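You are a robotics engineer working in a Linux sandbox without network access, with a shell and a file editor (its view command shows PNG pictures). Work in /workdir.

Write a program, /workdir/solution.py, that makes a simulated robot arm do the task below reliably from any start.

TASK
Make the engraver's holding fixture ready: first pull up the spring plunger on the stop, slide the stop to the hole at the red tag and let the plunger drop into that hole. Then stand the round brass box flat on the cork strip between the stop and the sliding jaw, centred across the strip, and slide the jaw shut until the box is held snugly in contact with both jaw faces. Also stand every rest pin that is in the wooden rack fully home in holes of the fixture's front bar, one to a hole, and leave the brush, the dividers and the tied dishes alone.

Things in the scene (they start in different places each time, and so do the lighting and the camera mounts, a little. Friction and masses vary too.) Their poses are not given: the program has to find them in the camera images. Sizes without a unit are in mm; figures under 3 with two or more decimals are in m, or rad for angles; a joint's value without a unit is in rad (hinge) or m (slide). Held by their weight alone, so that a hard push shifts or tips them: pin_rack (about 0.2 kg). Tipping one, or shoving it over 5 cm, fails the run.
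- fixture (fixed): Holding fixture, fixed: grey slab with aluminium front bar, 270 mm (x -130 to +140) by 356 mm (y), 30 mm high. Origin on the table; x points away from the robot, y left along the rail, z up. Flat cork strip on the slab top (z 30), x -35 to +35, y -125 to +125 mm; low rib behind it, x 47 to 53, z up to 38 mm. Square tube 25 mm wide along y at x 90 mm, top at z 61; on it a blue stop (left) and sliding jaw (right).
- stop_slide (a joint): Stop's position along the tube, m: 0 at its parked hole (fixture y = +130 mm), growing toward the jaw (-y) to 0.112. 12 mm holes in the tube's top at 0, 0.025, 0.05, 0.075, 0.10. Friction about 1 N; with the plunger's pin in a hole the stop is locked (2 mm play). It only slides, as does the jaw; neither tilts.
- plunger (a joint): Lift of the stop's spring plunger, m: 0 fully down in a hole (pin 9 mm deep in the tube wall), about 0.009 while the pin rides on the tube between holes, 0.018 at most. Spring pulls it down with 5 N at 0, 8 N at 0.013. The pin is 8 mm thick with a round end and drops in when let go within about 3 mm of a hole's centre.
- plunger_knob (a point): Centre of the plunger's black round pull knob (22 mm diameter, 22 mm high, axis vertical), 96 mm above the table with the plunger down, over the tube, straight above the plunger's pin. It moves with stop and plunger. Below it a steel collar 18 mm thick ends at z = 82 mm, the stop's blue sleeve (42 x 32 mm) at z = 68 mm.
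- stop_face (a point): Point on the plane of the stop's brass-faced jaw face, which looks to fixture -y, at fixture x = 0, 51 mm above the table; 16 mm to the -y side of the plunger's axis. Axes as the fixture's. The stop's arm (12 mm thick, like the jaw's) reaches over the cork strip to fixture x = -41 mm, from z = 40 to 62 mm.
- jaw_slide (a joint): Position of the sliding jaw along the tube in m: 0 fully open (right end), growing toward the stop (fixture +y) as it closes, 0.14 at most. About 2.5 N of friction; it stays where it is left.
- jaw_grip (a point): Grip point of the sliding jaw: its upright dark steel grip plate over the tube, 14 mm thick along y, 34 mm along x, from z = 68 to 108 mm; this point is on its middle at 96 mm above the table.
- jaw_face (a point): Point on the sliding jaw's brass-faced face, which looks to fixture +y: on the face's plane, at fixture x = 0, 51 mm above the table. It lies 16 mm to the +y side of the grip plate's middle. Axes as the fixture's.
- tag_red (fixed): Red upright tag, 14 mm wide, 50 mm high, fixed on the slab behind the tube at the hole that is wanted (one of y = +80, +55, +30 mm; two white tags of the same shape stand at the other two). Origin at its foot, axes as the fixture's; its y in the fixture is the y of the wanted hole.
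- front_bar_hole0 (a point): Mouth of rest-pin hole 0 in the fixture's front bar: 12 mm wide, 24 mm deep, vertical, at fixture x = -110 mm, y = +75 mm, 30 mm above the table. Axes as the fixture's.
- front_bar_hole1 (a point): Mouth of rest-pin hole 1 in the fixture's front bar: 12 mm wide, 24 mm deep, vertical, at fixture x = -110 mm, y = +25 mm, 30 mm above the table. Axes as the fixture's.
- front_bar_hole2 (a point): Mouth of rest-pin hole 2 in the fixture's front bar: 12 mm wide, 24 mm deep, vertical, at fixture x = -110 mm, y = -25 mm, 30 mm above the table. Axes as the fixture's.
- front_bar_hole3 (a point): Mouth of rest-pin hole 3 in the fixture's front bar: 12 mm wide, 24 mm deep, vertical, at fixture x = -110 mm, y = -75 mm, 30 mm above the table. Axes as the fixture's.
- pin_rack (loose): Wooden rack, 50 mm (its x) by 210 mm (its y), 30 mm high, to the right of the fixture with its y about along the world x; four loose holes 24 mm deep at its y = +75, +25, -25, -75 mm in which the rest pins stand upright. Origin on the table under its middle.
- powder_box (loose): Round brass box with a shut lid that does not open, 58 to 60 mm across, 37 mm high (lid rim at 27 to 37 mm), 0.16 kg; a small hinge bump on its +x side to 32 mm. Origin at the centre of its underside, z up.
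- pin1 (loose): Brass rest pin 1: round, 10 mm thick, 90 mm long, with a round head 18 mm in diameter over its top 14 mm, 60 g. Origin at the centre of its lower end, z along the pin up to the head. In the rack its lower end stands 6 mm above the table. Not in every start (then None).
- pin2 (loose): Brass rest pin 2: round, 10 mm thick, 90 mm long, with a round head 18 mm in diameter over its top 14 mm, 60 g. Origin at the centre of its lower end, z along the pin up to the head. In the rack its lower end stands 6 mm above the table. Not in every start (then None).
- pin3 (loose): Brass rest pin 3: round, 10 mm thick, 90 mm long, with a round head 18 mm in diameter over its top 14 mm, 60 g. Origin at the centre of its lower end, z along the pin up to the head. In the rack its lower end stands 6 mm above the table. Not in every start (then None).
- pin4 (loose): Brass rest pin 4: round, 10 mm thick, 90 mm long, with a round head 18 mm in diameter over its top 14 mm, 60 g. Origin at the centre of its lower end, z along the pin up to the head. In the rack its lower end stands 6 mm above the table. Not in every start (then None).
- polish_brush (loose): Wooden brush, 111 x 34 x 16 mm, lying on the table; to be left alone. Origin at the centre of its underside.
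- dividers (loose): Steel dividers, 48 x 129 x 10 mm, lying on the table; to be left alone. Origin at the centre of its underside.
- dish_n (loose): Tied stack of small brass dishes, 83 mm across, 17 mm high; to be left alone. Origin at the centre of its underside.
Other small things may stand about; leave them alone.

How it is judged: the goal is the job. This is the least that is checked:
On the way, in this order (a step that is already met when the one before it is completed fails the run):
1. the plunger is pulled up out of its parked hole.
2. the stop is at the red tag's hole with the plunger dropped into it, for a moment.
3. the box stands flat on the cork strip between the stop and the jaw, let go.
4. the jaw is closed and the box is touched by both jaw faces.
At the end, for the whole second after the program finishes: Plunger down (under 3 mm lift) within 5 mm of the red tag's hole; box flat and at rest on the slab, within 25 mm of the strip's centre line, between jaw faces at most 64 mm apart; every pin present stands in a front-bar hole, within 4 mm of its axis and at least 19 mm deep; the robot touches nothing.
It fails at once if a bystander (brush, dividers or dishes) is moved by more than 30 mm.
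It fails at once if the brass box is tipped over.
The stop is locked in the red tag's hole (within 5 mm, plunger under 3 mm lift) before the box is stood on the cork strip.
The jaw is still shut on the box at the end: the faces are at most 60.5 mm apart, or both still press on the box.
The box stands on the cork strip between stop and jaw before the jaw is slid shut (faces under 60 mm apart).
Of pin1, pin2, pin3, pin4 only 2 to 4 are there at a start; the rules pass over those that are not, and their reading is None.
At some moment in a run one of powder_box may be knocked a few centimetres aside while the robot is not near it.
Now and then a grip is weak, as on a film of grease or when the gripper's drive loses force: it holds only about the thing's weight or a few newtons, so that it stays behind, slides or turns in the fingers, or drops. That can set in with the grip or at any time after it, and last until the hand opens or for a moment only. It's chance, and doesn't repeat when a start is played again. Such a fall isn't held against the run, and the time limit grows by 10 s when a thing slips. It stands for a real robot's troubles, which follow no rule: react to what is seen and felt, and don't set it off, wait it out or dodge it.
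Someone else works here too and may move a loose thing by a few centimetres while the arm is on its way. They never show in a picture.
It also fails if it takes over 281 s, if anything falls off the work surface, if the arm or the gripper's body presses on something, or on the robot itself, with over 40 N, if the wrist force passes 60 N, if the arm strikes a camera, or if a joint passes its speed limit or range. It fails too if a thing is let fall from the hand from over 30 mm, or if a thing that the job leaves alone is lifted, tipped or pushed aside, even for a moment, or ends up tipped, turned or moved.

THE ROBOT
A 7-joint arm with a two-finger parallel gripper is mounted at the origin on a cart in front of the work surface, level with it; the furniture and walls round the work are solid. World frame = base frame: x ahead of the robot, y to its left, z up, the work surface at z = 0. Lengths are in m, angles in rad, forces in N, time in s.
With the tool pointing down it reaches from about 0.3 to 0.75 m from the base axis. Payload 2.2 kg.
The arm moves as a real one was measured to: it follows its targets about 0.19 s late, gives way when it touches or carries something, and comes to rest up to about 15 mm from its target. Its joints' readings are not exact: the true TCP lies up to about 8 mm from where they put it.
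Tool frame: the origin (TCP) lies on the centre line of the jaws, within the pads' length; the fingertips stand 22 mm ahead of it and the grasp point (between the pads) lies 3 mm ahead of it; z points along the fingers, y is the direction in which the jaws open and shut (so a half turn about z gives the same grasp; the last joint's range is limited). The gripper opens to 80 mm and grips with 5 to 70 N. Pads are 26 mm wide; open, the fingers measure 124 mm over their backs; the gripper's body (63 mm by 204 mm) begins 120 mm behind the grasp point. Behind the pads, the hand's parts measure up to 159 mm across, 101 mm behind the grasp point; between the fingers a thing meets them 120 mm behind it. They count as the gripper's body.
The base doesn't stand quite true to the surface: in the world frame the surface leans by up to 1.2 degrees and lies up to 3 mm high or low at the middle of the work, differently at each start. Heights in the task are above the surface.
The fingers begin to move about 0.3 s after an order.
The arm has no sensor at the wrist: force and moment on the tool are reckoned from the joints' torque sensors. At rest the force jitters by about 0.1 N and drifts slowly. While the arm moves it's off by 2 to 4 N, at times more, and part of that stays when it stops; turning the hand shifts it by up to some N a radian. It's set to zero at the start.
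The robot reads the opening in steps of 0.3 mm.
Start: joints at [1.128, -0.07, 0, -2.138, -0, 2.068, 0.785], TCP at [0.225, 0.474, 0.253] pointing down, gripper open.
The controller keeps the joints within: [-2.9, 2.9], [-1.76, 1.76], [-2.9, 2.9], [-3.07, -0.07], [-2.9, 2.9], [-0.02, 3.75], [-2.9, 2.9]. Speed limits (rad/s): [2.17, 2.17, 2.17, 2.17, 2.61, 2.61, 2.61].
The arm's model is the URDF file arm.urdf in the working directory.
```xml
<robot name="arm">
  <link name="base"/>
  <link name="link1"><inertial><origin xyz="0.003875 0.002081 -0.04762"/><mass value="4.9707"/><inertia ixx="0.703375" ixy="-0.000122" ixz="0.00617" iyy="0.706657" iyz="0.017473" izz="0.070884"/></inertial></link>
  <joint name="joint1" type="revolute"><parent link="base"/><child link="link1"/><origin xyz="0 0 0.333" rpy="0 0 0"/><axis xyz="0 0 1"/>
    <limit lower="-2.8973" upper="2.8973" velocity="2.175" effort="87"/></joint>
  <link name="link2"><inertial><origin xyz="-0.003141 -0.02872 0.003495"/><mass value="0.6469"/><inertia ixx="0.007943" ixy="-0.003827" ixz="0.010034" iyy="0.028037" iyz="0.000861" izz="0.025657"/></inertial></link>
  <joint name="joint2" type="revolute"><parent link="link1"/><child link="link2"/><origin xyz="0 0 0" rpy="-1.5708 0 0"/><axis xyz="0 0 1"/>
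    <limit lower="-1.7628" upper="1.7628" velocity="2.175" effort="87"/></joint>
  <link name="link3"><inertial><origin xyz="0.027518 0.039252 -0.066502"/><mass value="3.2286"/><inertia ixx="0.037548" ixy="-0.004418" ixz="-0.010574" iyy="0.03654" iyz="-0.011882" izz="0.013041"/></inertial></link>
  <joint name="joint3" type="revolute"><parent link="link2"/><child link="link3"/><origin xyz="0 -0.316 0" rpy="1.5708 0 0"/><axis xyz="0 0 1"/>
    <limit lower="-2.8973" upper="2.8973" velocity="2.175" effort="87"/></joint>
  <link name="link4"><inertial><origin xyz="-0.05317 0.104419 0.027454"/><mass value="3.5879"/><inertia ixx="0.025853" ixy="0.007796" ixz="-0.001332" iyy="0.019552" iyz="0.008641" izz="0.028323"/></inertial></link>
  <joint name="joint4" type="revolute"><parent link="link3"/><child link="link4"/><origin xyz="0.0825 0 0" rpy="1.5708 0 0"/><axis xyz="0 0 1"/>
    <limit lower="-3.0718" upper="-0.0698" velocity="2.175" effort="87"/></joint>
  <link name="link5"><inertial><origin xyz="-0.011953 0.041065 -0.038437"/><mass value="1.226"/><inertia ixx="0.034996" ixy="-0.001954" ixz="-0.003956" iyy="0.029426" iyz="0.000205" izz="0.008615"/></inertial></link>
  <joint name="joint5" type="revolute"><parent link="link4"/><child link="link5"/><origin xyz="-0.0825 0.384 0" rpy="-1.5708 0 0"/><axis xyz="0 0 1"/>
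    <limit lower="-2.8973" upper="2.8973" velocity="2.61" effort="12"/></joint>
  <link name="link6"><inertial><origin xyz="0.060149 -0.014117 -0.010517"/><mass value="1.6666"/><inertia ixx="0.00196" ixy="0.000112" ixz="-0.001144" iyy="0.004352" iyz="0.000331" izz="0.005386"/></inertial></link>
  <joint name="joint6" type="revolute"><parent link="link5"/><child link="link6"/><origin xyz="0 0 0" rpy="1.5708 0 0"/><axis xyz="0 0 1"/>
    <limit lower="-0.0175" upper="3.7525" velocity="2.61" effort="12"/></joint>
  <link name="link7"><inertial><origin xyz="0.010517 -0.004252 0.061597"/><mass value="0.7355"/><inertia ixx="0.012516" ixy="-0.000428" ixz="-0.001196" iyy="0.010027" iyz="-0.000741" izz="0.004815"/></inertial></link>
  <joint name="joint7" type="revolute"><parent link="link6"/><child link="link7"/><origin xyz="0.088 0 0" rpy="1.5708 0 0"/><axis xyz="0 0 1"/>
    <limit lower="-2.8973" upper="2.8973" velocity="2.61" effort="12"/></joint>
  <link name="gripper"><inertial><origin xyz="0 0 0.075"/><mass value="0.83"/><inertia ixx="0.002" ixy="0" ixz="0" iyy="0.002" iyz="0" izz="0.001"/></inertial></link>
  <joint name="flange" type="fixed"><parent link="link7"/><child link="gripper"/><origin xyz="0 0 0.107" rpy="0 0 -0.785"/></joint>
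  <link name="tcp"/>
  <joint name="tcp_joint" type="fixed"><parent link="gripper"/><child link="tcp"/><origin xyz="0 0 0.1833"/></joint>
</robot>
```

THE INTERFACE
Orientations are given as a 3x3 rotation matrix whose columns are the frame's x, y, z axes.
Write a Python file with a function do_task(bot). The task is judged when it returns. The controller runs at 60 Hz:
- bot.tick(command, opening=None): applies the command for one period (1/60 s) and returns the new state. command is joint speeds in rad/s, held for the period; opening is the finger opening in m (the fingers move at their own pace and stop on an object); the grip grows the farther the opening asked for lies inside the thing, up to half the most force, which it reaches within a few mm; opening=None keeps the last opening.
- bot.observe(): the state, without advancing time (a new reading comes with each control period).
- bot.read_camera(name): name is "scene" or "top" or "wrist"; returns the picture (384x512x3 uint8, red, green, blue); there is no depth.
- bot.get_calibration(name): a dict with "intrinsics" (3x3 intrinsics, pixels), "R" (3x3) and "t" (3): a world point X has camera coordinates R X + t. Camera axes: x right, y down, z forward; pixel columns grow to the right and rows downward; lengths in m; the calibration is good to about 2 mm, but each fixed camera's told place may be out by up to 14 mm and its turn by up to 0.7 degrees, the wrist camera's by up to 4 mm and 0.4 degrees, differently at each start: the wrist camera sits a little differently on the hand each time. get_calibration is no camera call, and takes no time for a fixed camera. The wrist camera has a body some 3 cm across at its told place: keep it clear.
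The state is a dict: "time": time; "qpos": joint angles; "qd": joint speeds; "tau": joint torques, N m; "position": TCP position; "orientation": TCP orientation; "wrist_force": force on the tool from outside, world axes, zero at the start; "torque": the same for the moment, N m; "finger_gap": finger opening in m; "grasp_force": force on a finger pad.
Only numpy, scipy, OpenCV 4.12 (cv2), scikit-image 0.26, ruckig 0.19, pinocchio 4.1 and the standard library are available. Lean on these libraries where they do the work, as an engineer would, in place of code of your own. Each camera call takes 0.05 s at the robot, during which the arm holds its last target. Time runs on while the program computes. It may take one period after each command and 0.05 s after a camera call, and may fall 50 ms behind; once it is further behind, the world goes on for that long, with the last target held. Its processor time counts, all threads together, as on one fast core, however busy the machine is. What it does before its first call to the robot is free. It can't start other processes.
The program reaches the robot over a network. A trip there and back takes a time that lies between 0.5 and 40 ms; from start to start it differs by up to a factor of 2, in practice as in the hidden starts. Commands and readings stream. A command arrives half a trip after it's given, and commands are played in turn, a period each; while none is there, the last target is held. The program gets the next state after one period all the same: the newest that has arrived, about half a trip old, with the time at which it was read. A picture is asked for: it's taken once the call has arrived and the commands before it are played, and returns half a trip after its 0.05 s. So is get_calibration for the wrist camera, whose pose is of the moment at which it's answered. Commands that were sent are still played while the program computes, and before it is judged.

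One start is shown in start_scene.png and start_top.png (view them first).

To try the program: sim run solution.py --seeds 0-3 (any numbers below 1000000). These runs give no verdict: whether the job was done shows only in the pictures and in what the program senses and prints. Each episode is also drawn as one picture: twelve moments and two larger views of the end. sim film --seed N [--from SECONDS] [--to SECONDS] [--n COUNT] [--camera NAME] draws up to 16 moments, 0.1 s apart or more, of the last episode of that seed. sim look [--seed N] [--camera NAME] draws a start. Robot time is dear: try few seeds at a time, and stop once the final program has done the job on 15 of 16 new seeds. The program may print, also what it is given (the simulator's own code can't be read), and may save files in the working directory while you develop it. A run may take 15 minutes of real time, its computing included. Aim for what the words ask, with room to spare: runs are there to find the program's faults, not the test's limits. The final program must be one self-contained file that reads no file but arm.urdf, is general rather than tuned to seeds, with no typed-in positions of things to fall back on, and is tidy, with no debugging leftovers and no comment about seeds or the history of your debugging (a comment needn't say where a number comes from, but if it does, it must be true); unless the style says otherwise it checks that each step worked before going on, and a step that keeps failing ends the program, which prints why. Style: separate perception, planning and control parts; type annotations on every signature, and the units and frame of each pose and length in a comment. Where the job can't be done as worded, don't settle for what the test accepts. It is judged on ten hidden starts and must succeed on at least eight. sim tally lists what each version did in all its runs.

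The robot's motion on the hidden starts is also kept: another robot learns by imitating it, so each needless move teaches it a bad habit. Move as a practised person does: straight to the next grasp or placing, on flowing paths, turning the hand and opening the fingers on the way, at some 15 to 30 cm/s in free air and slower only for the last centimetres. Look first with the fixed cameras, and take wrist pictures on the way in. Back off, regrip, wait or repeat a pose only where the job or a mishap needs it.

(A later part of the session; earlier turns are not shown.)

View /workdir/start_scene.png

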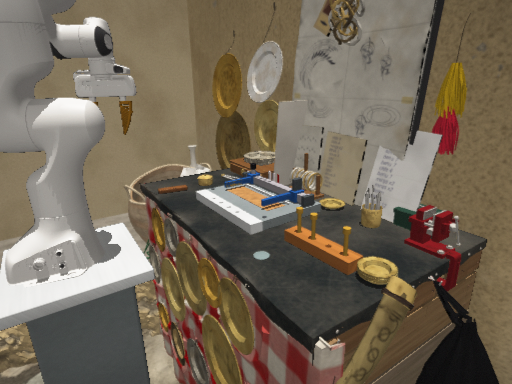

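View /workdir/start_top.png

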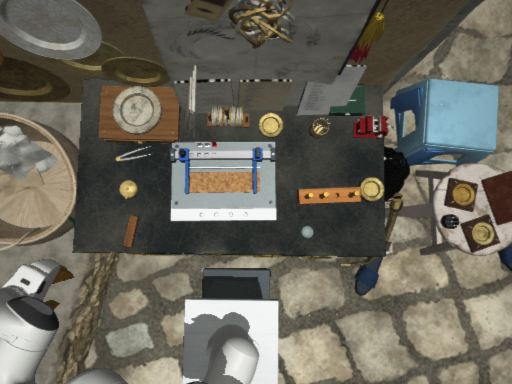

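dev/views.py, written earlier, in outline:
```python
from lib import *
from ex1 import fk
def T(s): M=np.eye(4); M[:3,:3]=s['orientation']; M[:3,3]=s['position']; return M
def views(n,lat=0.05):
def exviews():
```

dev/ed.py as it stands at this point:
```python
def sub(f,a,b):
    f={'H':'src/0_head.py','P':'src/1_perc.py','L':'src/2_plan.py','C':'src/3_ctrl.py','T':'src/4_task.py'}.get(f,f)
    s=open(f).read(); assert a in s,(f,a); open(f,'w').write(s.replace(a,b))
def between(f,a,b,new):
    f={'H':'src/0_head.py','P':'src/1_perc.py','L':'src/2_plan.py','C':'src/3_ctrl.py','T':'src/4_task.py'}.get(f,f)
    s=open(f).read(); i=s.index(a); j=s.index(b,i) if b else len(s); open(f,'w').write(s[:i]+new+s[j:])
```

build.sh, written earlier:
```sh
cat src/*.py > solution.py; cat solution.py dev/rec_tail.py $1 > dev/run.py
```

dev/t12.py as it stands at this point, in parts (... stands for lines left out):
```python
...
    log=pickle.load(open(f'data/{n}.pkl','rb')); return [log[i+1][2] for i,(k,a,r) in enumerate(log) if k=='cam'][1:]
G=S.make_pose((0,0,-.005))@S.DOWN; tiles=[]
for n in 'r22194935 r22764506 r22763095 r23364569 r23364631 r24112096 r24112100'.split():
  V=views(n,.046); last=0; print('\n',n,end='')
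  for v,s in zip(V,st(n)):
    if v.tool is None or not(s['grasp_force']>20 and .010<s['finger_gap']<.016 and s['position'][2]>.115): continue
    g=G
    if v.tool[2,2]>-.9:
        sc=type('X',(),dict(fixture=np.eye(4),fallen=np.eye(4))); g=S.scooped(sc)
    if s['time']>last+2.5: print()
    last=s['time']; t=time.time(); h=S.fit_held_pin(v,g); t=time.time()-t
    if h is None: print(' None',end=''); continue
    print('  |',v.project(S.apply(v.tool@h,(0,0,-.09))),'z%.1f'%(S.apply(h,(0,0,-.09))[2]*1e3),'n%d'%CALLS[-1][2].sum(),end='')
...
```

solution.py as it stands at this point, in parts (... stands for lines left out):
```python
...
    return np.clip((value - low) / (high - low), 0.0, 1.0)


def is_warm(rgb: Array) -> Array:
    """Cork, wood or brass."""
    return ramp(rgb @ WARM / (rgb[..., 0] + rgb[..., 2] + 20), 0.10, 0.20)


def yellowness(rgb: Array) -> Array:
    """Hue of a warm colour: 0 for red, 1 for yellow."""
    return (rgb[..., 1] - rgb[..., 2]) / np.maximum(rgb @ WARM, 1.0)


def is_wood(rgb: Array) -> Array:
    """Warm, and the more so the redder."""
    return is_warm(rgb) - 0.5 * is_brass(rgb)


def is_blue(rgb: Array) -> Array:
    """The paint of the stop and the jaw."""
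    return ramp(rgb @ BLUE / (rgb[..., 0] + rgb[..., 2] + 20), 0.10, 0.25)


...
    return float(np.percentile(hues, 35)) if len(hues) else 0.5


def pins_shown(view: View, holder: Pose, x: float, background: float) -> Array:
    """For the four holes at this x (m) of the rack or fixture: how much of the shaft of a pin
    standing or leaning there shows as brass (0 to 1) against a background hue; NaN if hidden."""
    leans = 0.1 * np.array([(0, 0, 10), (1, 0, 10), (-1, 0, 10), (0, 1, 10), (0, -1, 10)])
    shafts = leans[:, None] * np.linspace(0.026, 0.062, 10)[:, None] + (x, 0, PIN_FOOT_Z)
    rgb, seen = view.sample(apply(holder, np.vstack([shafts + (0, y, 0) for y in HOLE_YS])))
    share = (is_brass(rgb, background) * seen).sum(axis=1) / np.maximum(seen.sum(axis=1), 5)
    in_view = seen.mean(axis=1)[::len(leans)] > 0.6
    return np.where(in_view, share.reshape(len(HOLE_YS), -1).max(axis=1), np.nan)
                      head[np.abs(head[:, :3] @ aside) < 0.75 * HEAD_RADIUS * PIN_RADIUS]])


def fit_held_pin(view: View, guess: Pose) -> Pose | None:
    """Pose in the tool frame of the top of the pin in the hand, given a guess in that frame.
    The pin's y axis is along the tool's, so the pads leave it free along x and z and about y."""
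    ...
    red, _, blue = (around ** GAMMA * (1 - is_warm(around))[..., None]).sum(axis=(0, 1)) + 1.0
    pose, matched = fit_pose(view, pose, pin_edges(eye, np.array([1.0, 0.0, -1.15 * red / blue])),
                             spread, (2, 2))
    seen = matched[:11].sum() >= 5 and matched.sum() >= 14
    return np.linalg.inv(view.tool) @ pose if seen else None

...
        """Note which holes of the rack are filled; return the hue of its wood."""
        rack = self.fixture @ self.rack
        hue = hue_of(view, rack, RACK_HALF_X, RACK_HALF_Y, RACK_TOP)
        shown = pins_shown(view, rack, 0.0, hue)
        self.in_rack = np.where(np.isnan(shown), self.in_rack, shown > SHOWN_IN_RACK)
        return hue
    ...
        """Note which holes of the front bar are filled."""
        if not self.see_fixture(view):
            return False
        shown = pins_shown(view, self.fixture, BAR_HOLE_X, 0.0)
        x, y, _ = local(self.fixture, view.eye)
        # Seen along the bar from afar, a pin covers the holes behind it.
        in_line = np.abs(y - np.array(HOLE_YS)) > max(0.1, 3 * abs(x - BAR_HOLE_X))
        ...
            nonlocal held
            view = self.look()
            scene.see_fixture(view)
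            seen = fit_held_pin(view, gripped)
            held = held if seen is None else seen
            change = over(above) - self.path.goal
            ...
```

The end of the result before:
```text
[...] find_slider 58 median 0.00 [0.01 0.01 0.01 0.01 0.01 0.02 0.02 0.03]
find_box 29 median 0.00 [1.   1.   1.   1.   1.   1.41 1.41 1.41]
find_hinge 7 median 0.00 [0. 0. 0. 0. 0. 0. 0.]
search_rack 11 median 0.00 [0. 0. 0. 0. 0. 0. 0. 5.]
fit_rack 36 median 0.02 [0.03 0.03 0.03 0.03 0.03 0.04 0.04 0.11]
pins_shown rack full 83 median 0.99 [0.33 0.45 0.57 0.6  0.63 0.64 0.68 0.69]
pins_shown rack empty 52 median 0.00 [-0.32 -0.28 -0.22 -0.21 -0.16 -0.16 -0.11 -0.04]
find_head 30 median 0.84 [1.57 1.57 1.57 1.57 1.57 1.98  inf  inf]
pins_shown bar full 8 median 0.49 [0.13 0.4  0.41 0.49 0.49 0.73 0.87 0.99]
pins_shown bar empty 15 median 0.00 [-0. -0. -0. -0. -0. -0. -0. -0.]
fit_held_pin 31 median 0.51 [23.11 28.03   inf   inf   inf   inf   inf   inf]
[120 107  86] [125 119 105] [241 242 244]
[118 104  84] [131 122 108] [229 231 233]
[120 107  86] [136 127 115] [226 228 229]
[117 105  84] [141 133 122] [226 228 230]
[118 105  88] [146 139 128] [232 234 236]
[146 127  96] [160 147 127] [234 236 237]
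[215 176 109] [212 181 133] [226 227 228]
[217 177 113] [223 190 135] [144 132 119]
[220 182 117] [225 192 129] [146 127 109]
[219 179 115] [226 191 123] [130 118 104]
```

```bash
cd /workdir && python - <<'E'
import sys; sys.path.insert(0,'dev')
from views import *
out=[];w=[]
for n,s in (('r22764506',2),('r22763095',3),('r22194935',20),('r23134546',30),('r23364569',31),('r23364631',32),('r24112096',33),('r24112100',34),('r24960747',35),('r25117879',36)):
    log=pickle.load(open(f'data/{n}.pkl','rb')); a=[r for k,c,r in log if k=='cam' and c=='top'][0][...,::-1]; b=cv2.imread(f'data/look/t{s}.png')
    d=np.log(cv2.GaussianBlur((a/255.)**2.2,(0,0),3)+.003)-np.log(cv2.GaussianBlur((b/255.)**2.2,(0,0),3)+.003); d=d.mean(2); d-=np.median(d)
    out+= [a,cv2.merge([np.clip(128+d*120,0,255).astype('u1')]*3)]
sheet([cv2.resize(o,None,fx=.9,fy=.9) for o in out],'v0.png',4)
E
```

View /workdir/v0.png

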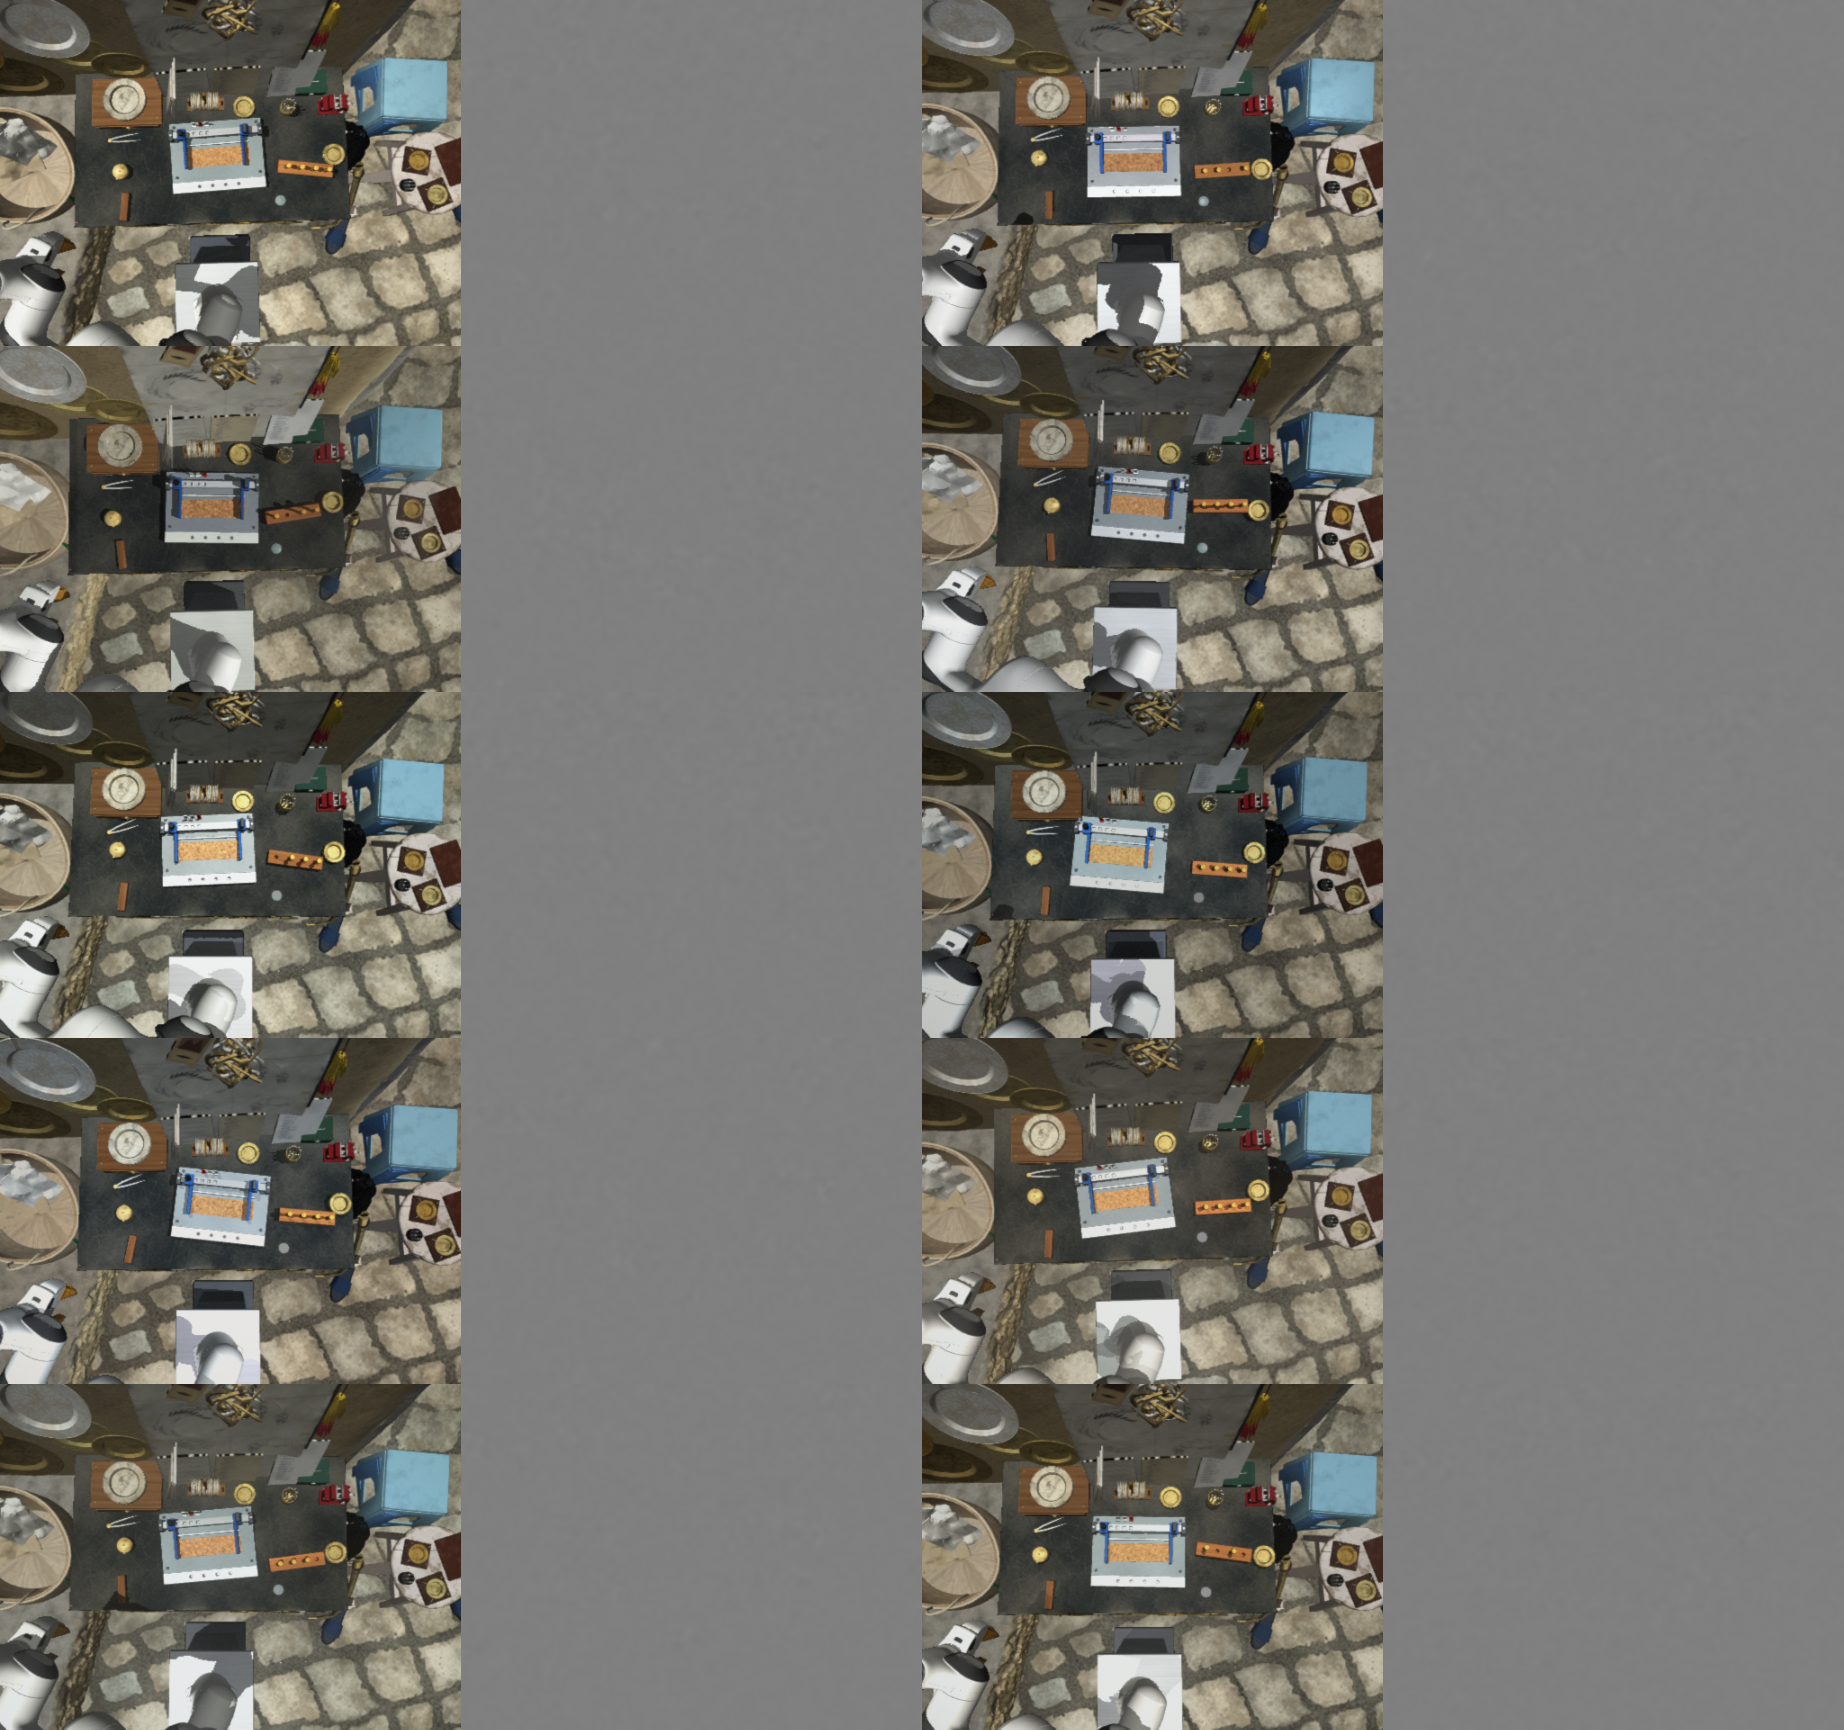

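```bash
cd /workdir && ls data/look | head -60 | tr '\n' ' '; sim look --seed 106 --camera wrist; for i in $(seq 200 235); do f=$(sim look --seed $i --camera wrist | grep -o "/[^ ]*png"); cp $f data/look/w$i.png; done; f=$(sim look --seed 106 --camera wrist | grep -o "/[^ ]*png"); cp $f data/look/w106.png; python - <<'E'
import sys; sys.path.insert(0,'dev')
from views import *
sheet([cv2.resize(cv2.imread(f'data/look/w{i}.png'),None,fx=.62,fy=.62,interpolation=cv2.INTER_AREA) for i in [106]+list(range(200,235))],'v0.png',6)
sheet([cv2.resize(cv2.imread(f'data/look/t{i}.png')[60:270,70:400],None,fx=.95,fy=.95,interpolation=cv2.INTER_AREA) for i in range(48)],'v1.png',6)
E
```

View /workdir/v0.png

View /workdir/v1.png

```text
t0.png t1.png t10.png t11.png t12.png t13.png t14.png t15.png t16.png t17.png t18.png t19.png t2.png t20.png t21.png t22.png t23.png t24.png t25.png t26.png t27.png t28.png t29.png t3.png t30.png t31.png t32.png t33.png t34.png t35.png t36.png t37.png t38.png t39.png t4.png t40.png t41.png t42.png t43.png t44.png t45.png t46.png t47.png t5.png t6.png t7.png t8.png t9.png w0.png w1.png w10.png w11.png w12.png w13.png w14.png w15.png w16.png w17.png w18.png w19.png picture: /workdir/pics/look_111.png
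```

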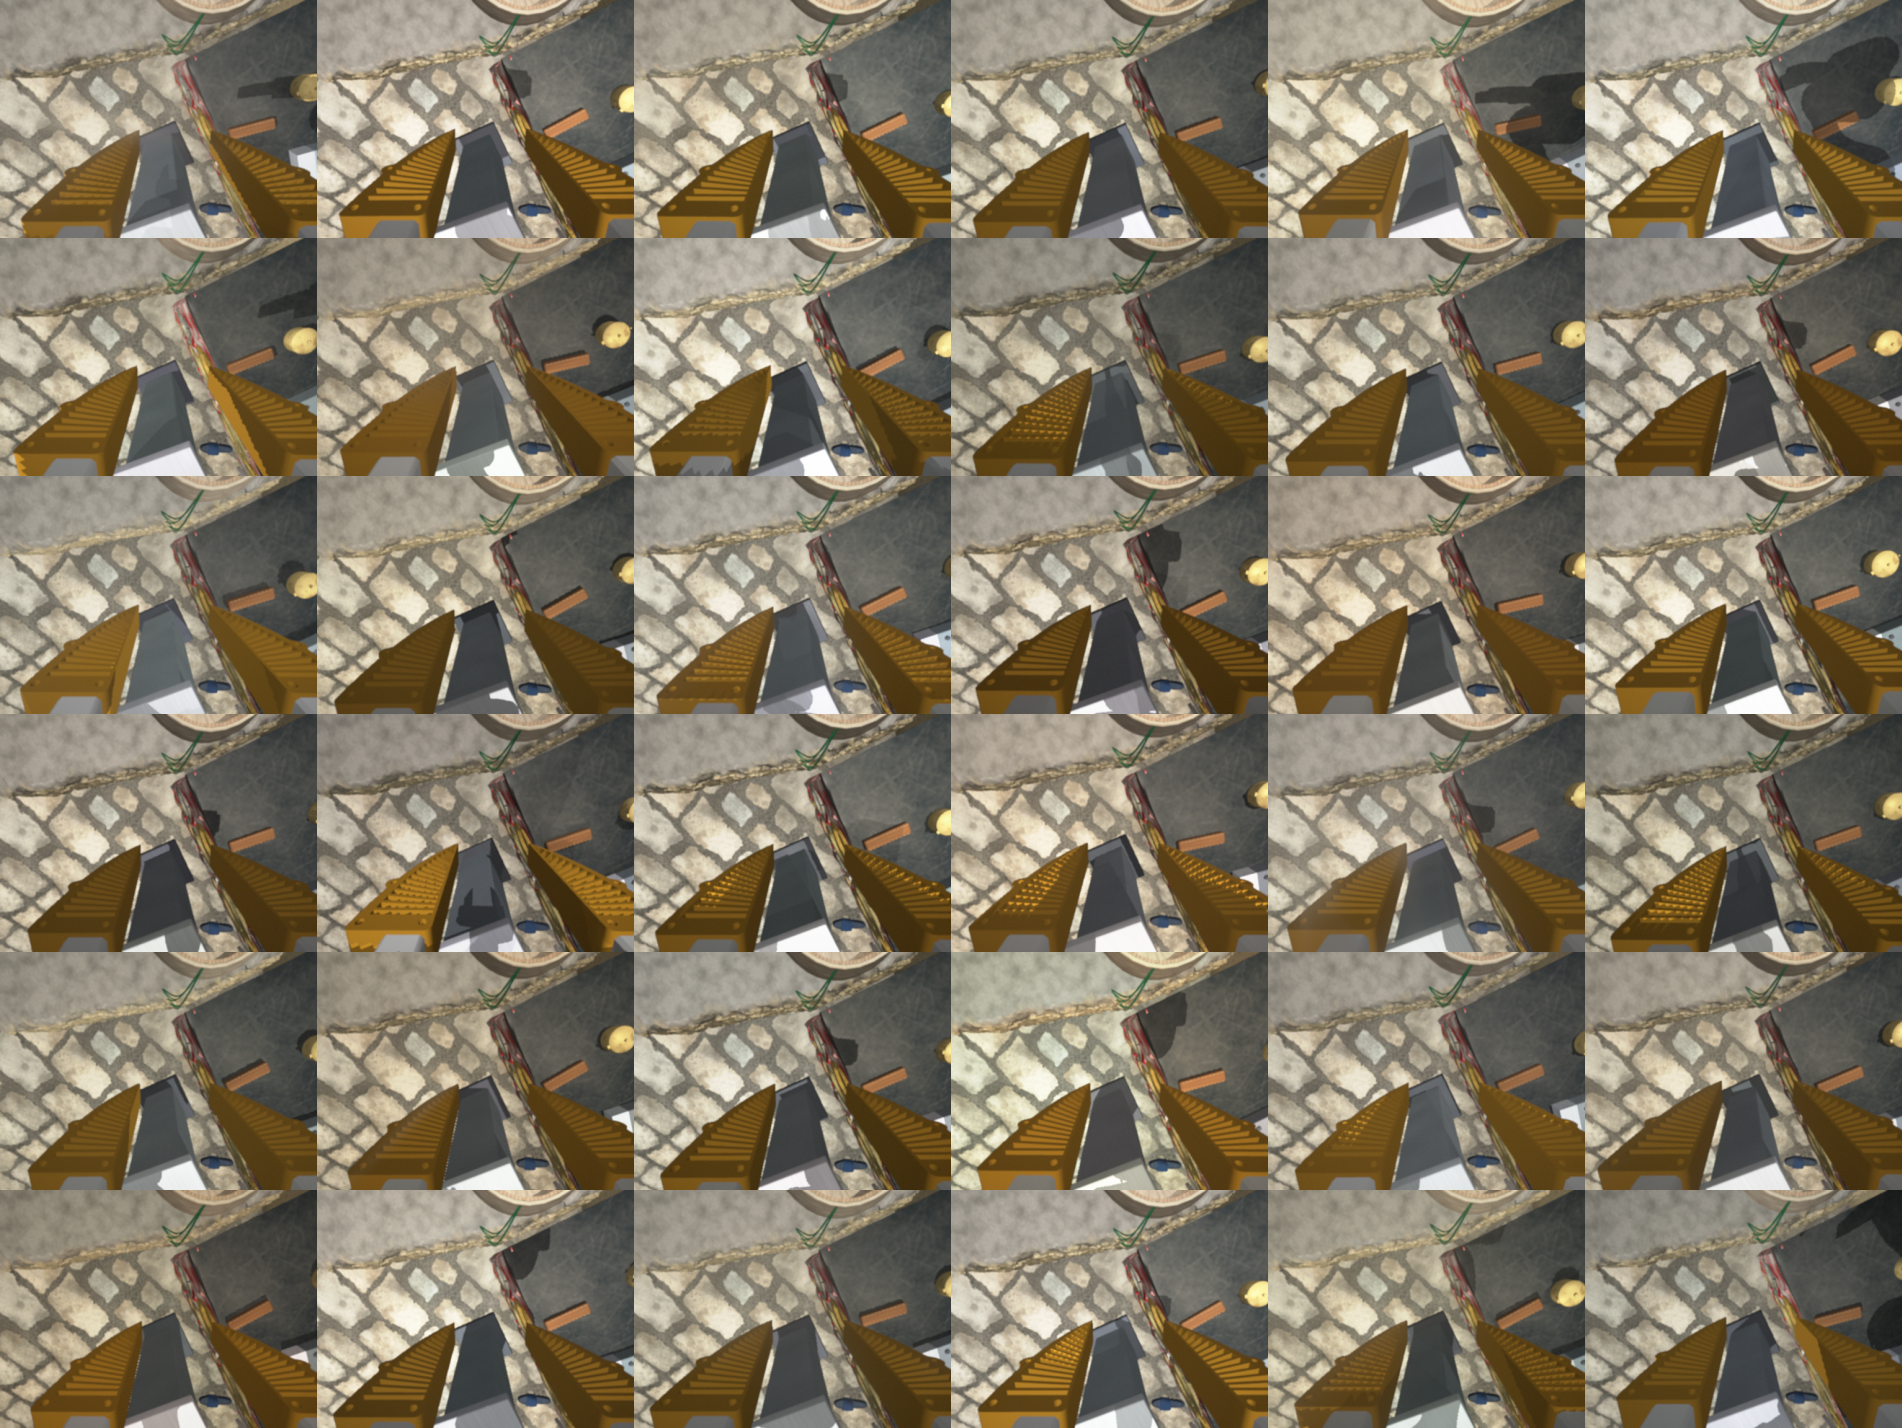

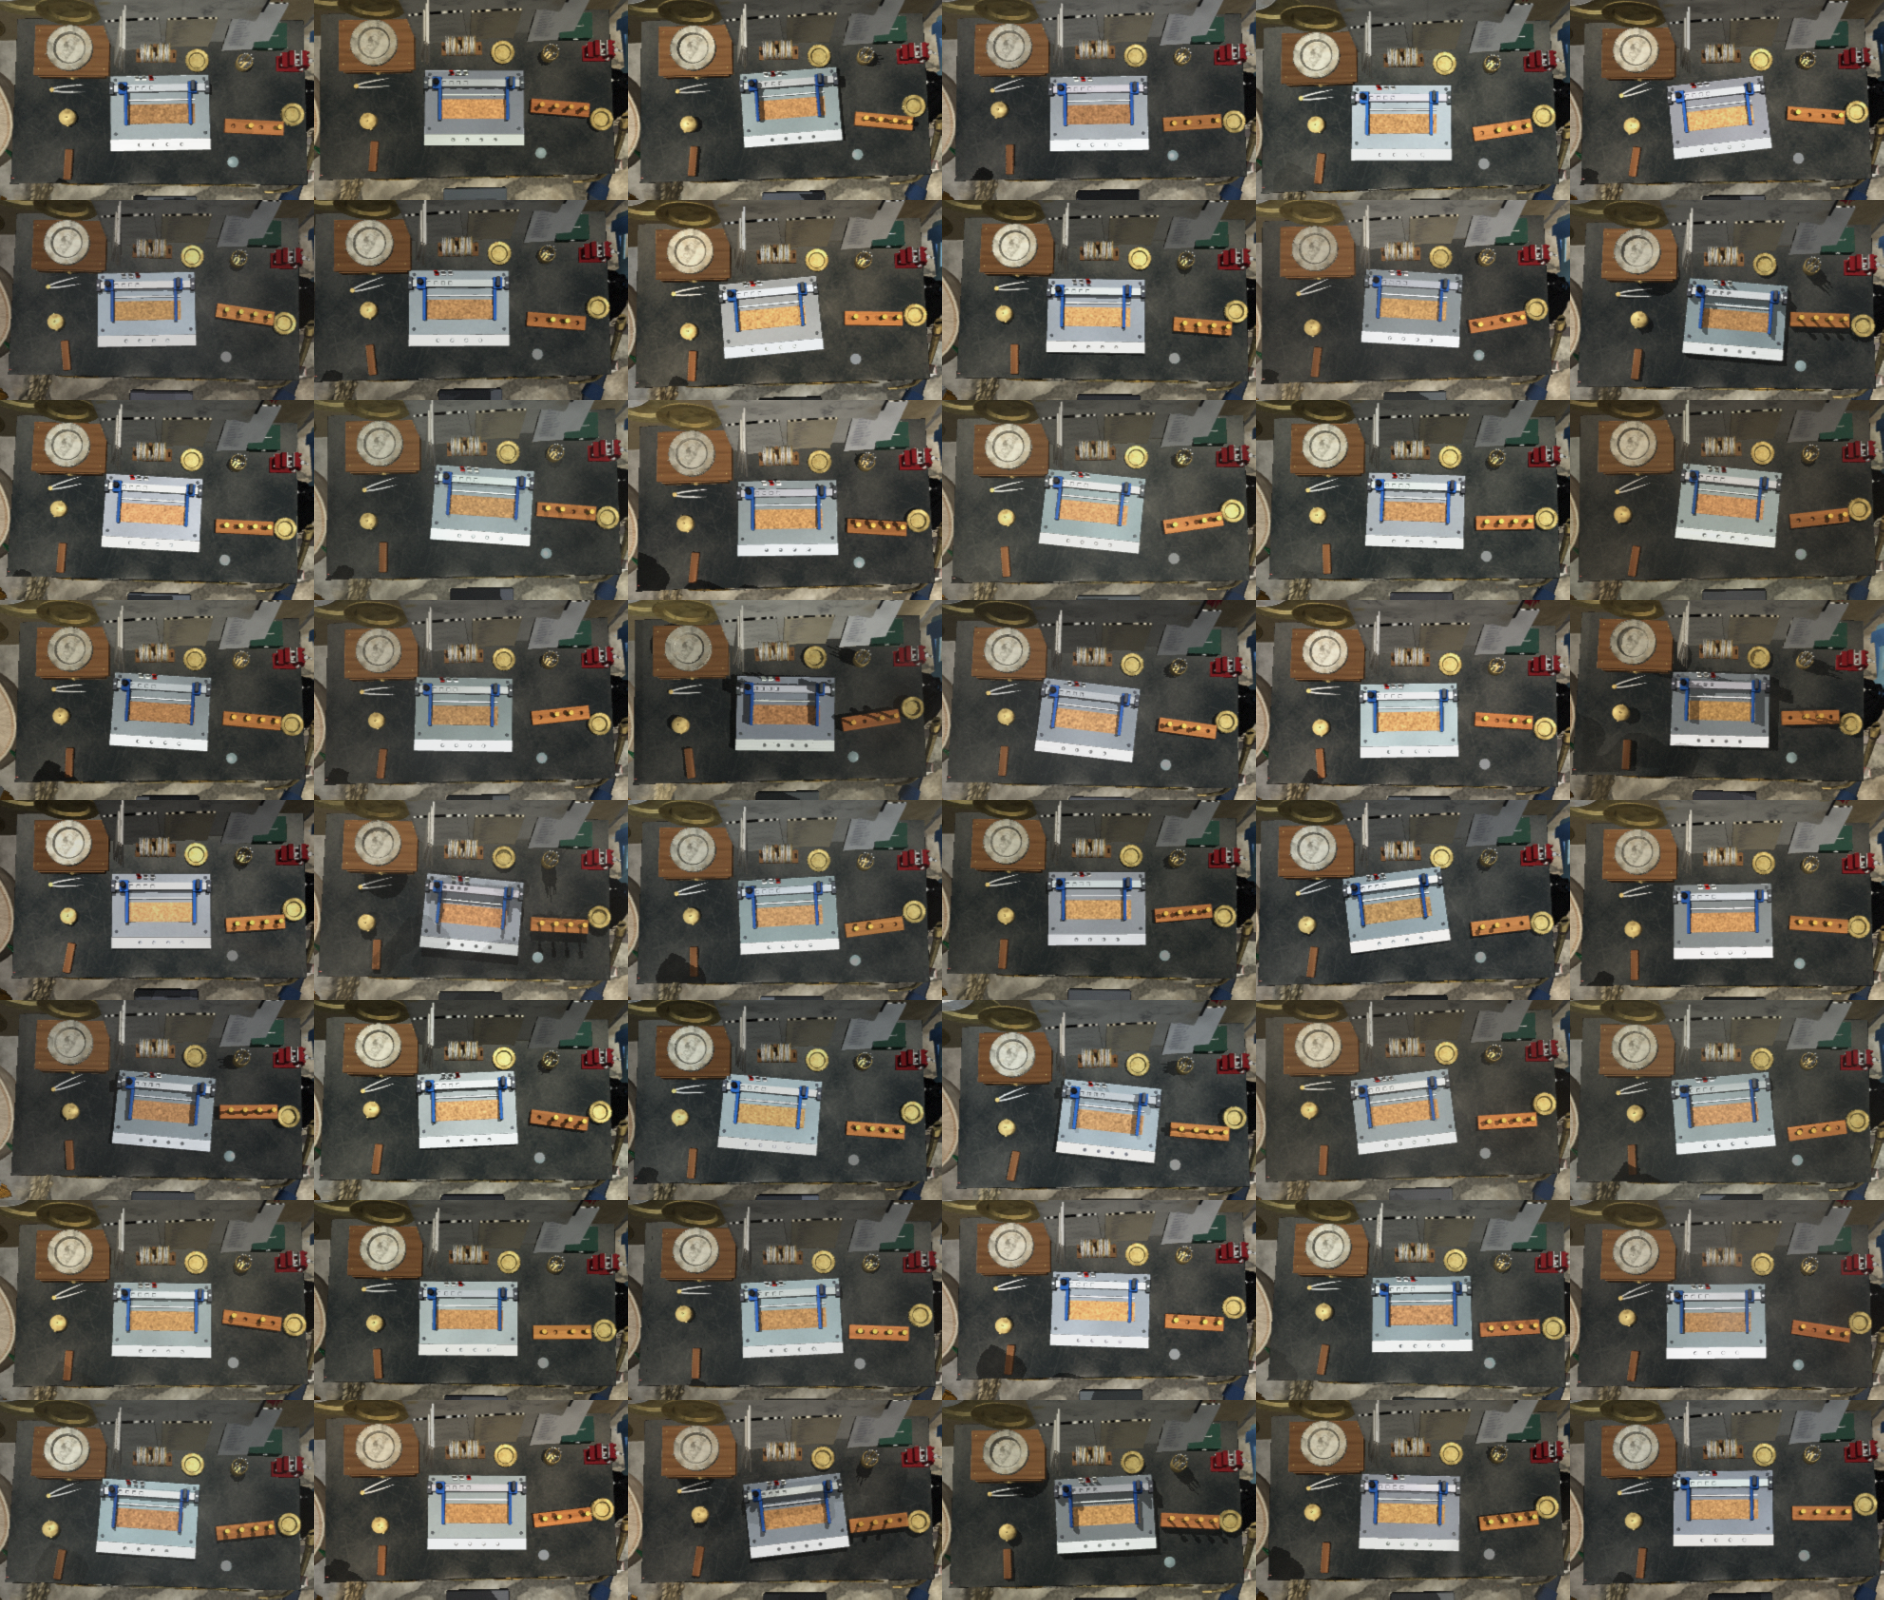

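```bash
cd /workdir && python dev/t13.py 0.35 2>&1 | grep -v "tag\|hinge\|slider"; PYTHONPATH=dev:$PYTHONPATH python - <<'E'
from ed import *
between('P','def is_warm(','def yellowness','''def warmth(rgb: Array) -> Array:
    """How much more red than blue a colour has, from -1 to 1."""
    return rgb @ WARM / (rgb[..., 0] + rgb[..., 2] + 20)


def is_warm(rgb: Array) -> Array:
    """Cork, wood or brass."""
    return ramp(warmth(rgb), 0.10, 0.20)


def is_pin(rgb: Array, metal: Array) -> Array:
    """Warmer than this colour of the bar: a pin before it, even through a smudge on the lens."""
    return ramp(warmth(rgb) - warmth(metal), 0.03, 0.06)


''')
sub('P','''    """Warm, and the more so the redder."""
    return is_warm(rgb) - 0.5 * is_brass(rgb)''','''    """Very warm, and the more so the redder."""
    return ramp(warmth(rgb), 0.22, 0.34) * (1 - 0.5 * is_brass(rgb))''')
sub('P','ramp(rgb @ BLUE / (rgb[..., 0] + rgb[..., 2] + 20), 0.10, 0.25)','ramp(-warmth(rgb), 0.10, 0.25)')
sub('P','''def pins_shown(view: View, holder: Pose, x: float, background: float) -> Array:
    """For the four holes at this x (m) of the rack or fixture: how much of the shaft of a pin
    standing or leaning there shows as brass (0 to 1) against a background hue; NaN if hidden."""''','''def bar_colour(view: View, fixture: Pose) -> Array:
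    """Usual colour of the front bar; white if it is out of view."""
    strip = np.linspace((BAR_HOLE_X + 0.013, -0.17, SLAB_TOP), (BAR_HOLE_X + 0.013, 0.17, SLAB_TOP))
    rgb, seen = view.sample(apply(fixture, strip[None]))
    return np.median(rgb[seen], axis=0) if seen.any() else np.full(3, 255.0)


def pins_shown(view: View, holder: Pose, x: float, surface: Callable[[Array], Array]) -> Array:
    """For the four holes at this x (m) of the rack or fixture: how much of the shaft of a pin
    standing or leaning there shows as that surface (0 to 1); NaN if hidden."""''')
sub('P','(is_brass(rgb, background) * seen).sum(axis=1)','(surface(rgb) * seen).sum(axis=1)')
sub('P','pins_shown(view, rack, 0.0, hue)','pins_shown(view, rack, 0.0, partial(is_brass, background=hue))')
sub('P','''        shown = pins_shown(view, self.fixture, BAR_HOLE_X, 0.0)
''','''        surface = partial(is_pin, metal=bar_colour(view, self.fixture))
        shown = pins_shown(view, self.fixture, BAR_HOLE_X, surface)
''')
between('P','def fit_held_pin(','    seen = matched[:11]','''def fit_held_pin(view: View, guess: Pose, fixture: Pose) -> Pose | None:
    """Pose in the tool frame of the top of the pin in the hand, given a guess in that frame and
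    the fixture's pose in the world. The pin's y axis is along the tool's, so the pads leave it
    free along x and z and about y."""
    pose, metal = view.tool @ guess, bar_colour(view, fixture)
    eye, spread = local(pose, view.eye), [0.002, 0.0006, 0.003, 0.015, 0.08, 1e-6]
    # First on the pin's pixels alone, where the edges of the bar and its holes do not show.
    mask = cv2.merge([255 * is_pin(view.rgb, metal).astype(np.float32)] * 3)
    pose, _ = fit_pose(replace(view, rgb=mask), pose, pin_edges(eye, LIGHT), spread, (16, 8, 3))
    # Then finely, with colour weights for which the bar is a little below zero.
    colour = np.array([1.0, 0.0, -1.15 * (metal[0] / metal[2]) ** GAMMA])
    pose, matched = fit_pose(view, pose, pin_edges(eye, colour), spread, (3, 2))
''')
sub('T','fit_held_pin(view, gripped)','fit_held_pin(view, gripped, scene.fixture)')
E
sh dev/build.sh; echo; python dev/t13.py 0.35 2>&1 | grep -v "tag\|hinge\|slider"
sed -i 's/h=S.fit_held_pin(v,g)/h=S.fit_held_pin(v,g,SC.fixture)/; s/last=0; print/SC=S.Scene(V[0]); last=0; print/; s/^    if v.tool is None or not/    if v.tool is not None: SC.see_fixture(v)\n    if v.tool is None or not/; s/r24112100/r24112100 r25563629 r24960747/' dev/t12.py; python dev/t12.py | cut -c1-190
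```

```text
search_fixture top 7 median 0.00 [0. 0. 0. 0. 0. 0. 5.]
fit_fixture top 7 median 0.00 [0.   0.   0.   0.   0.01 0.01 0.02]
find_box score 36 median 0.78 [0.43 0.45 0.5  0.52 0.54 0.54 0.55 0.59]
find_box top 7 median 0.00 [0. 0. 0. 0. 0. 0. 1.]
search_rack top 7 median 5.00 [  0.     0.     0.     5.   636.75 657.76 681.56]
fit_rack top 7 median 0.02 [0.01 0.02 0.02 0.02 0.02 0.04 0.04]
pins_shown top rack full 23 median 1.00 [0.89 0.97 0.98 0.98 0.99 0.99 1.   1.  ]
pins_shown top rack empty 5 median 0.00 [-0.08 -0.   -0.   -0.   -0.  ]
search_fixture 7 median 5.00 [ 0.  0.  0.  5.  5.  5. inf]
fit_fixture 133 median 0.01 [0.11 0.12 0.13 0.15 0.21 0.21 0.23 0.52]
find_box 29 median 0.00 [0. 0. 0. 0. 0. 1. 1. 1.]
search_rack 11 median 0.00 [0. 0. 0. 0. 0. 0. 0. 5.]
fit_rack 36 median 0.01 [0.02 0.02 0.02 0.02 0.02 0.02 0.03 0.18]
pins_shown rack full 83 median 1.00 [0.5  0.63 0.71 0.76 0.78 0.79 0.81 0.81]
pins_shown rack empty 52 median 0.00 [-0.33 -0.28 -0.22 -0.21 -0.21 -0.17 -0.12 -0.05]
find_head 30 median 0.70 [0.99 1.4  1.4  1.57 1.57 1.57  inf  inf]
pins_shown bar full 8 median 0.70 [0.51 0.54 0.64 0.67 0.74 0.95 0.99 1.  ]
pins_shown bar empty 15 median 0.00 [-0. -0. -0. -0. -0. -0. -0. -0.]
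fit_held_pin 31 median 2.22 [inf inf inf inf inf inf inf inf]

search_fixture top 7 median 0.00 [0. 0. 0. 0. 0. 0. 5.]
fit_fixture top 7 median 0.00 [0.   0.   0.   0.   0.01 0.01 0.02]
find_box score 36 median 0.78 [0.43 0.45 0.5  0.52 0.54 0.54 0.55 0.59]
find_box top 7 median 0.00 [0. 0. 0. 0. 0. 0. 1.]
search_rack top 7 median 0.00 [0. 0. 0. 0. 0. 0. 5.]
fit_rack top 7 median 0.02 [0.01 0.01 0.02 0.02 0.02 0.04 0.04]
pins_shown top rack full 23 median 1.00 [0.89 0.97 0.98 0.98 0.99 0.99 1.   1.  ]
pins_shown top rack empty 5 median 0.00 [-0.08 -0.   -0.   -0.   -0.  ]
search_fixture 7 median 5.00 [ 0.  0.  0.  5.  5.  5. inf]
fit_fixture 133 median 0.01 [0.11 0.12 0.13 0.15 0.21 0.21 0.23 0.52]
find_box 29 median 0.00 [0. 0. 0. 0. 0. 1. 1. 1.]
search_rack 10 median 0.00 [0. 0. 0. 0. 0. 0. 0. 0.]
fit_rack 36 median 0.01 [0.02 0.02 0.02 0.02 0.02 0.03 0.03 0.18]
pins_shown rack full 83 median 1.00 [0.5  0.63 0.71 0.76 0.78 0.79 0.81 0.81]
pins_shown rack empty 52 median 0.00 [-0.33 -0.28 -0.22 -0.21 -0.21 -0.17 -0.12 -0.05]
find_head 30 median 0.70 [0.99 1.4  1.4  1.57 1.57 1.57  inf  inf]
pins_shown bar full 8 median 1.00 [1. 1. 1. 1. 1. 1. 1. 1.]
pins_shown bar empty 15 median 0.00 [-0. -0. -0. -0. -0. -0. -0. -0.]
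fit_held_pin 31 median 0.04 [0.05 0.06 0.06 0.06 0.07 0.07 0.08 0.08]

 r22194935
  | [275.2 201. ] z86.5 n26  | [275.2 201. ] z87.2 n29
  | [275.1 200.9] z87.6 n28  | [275.2 200.9] z87.6 n28
  | [275.1 200.4] z88.0 n30  | [275.2 200.2] z87.8 n29
 r22764506
  | [273.9 201.1] z86.7 n27  | [273.8 200.7] z87.1 n28
  | [273.6 203.9] z85.9 n26  | [273.6 203.7] z85.7 n25
  | [274.6 204.6] z86.0 n24  | [274.7 204.3] z85.3 n24
  | [274.5 204.4] z86.9 n24  | [274.5 203.9] z86.1 n24
 r22763095
  | [274.4 151. ] z77.1 n25  | [274.4 150.8] z77.7 n37  | [274.3 150.7] z77.7 n37  | [274.2 151. ] z77.9 n37  | [274.1 150.5] z77.2 n37  | [274.4 150.9] z77.7 n37  | [274.3 149.9] z76.7 n37 
  | [273.5 201. ] z86.6 n29  | [273.6 201. ] z86.4 n27
  | [274.2 200.8] z86.6 n29  | [274.3 200.8] z86.9 n29
 r23364569
  | [276.9 198.1] z86.5 n26  | [277.4 197.9] z87.3 n25  | [277.  197.8] z86.6 n26  | [277.2 197.6] z87.6 n27
  | [277.8 198. ] z85.3 n24  | [277.9 197.5] z86.0 n23
 r23364631
  | [273.6 201.8] z85.0 n23  | [273.7 201.8] z85.1 n23
  | [271.8 201.3] z86.8 n25  | [271.9 201.3] z86.6 n25
  | [273.2 201.3] z85.3 n24  | [273.2 201.3] z85.3 n24
  | [272.4 200.3] z87.2 n25  | [272.4 200.2] z86.0 n24  | [272.5 200.1] z87.0 n25  | [272.5 200.4] z86.1 n23
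 r24112096
  | [276.9 147.6] z77.8 n28  | [276.8 147.2] z78.3 n29
  | [272.4 195.9] z85.8 n24  | [272.3 196.2] z85.0 n24  | [272.4 196.3] z85.2 n24
  | [272.4 194.8] z85.6 n15  | [272.3 195.7] z85.6 n24
  | [272.  194.5] z85.2 n21  | [272.  194.6] z84.9 n21
 r24112100
  | [274.9 152.9] z78.9 n33  | [274.8 152.6] z78.3 n36  | [274.8 152.6] z78.2 n37
  | [271.7 202.8] z87.9 n29  | [271.7 202.8] z87.3 n29
  | [273.2 203.2] z88.6 n29  | [273.2 203.2] z88.1 n28
  | [272.9 203.6] z88.0 n29  | [273.  203.6] z87.9 n29
 r25563629
  | [274.4 199.4] z87.0 n26  | [274.3 198.8] z87.1 n26
  | [274.9 200.4] z88.6 n27  | [274.6 200. ] z87.0 n25
 r24960747
  | [274.  152.9] z78.0 n33  | [274.1 152.7] z77.9 n360.018849849700927734
```

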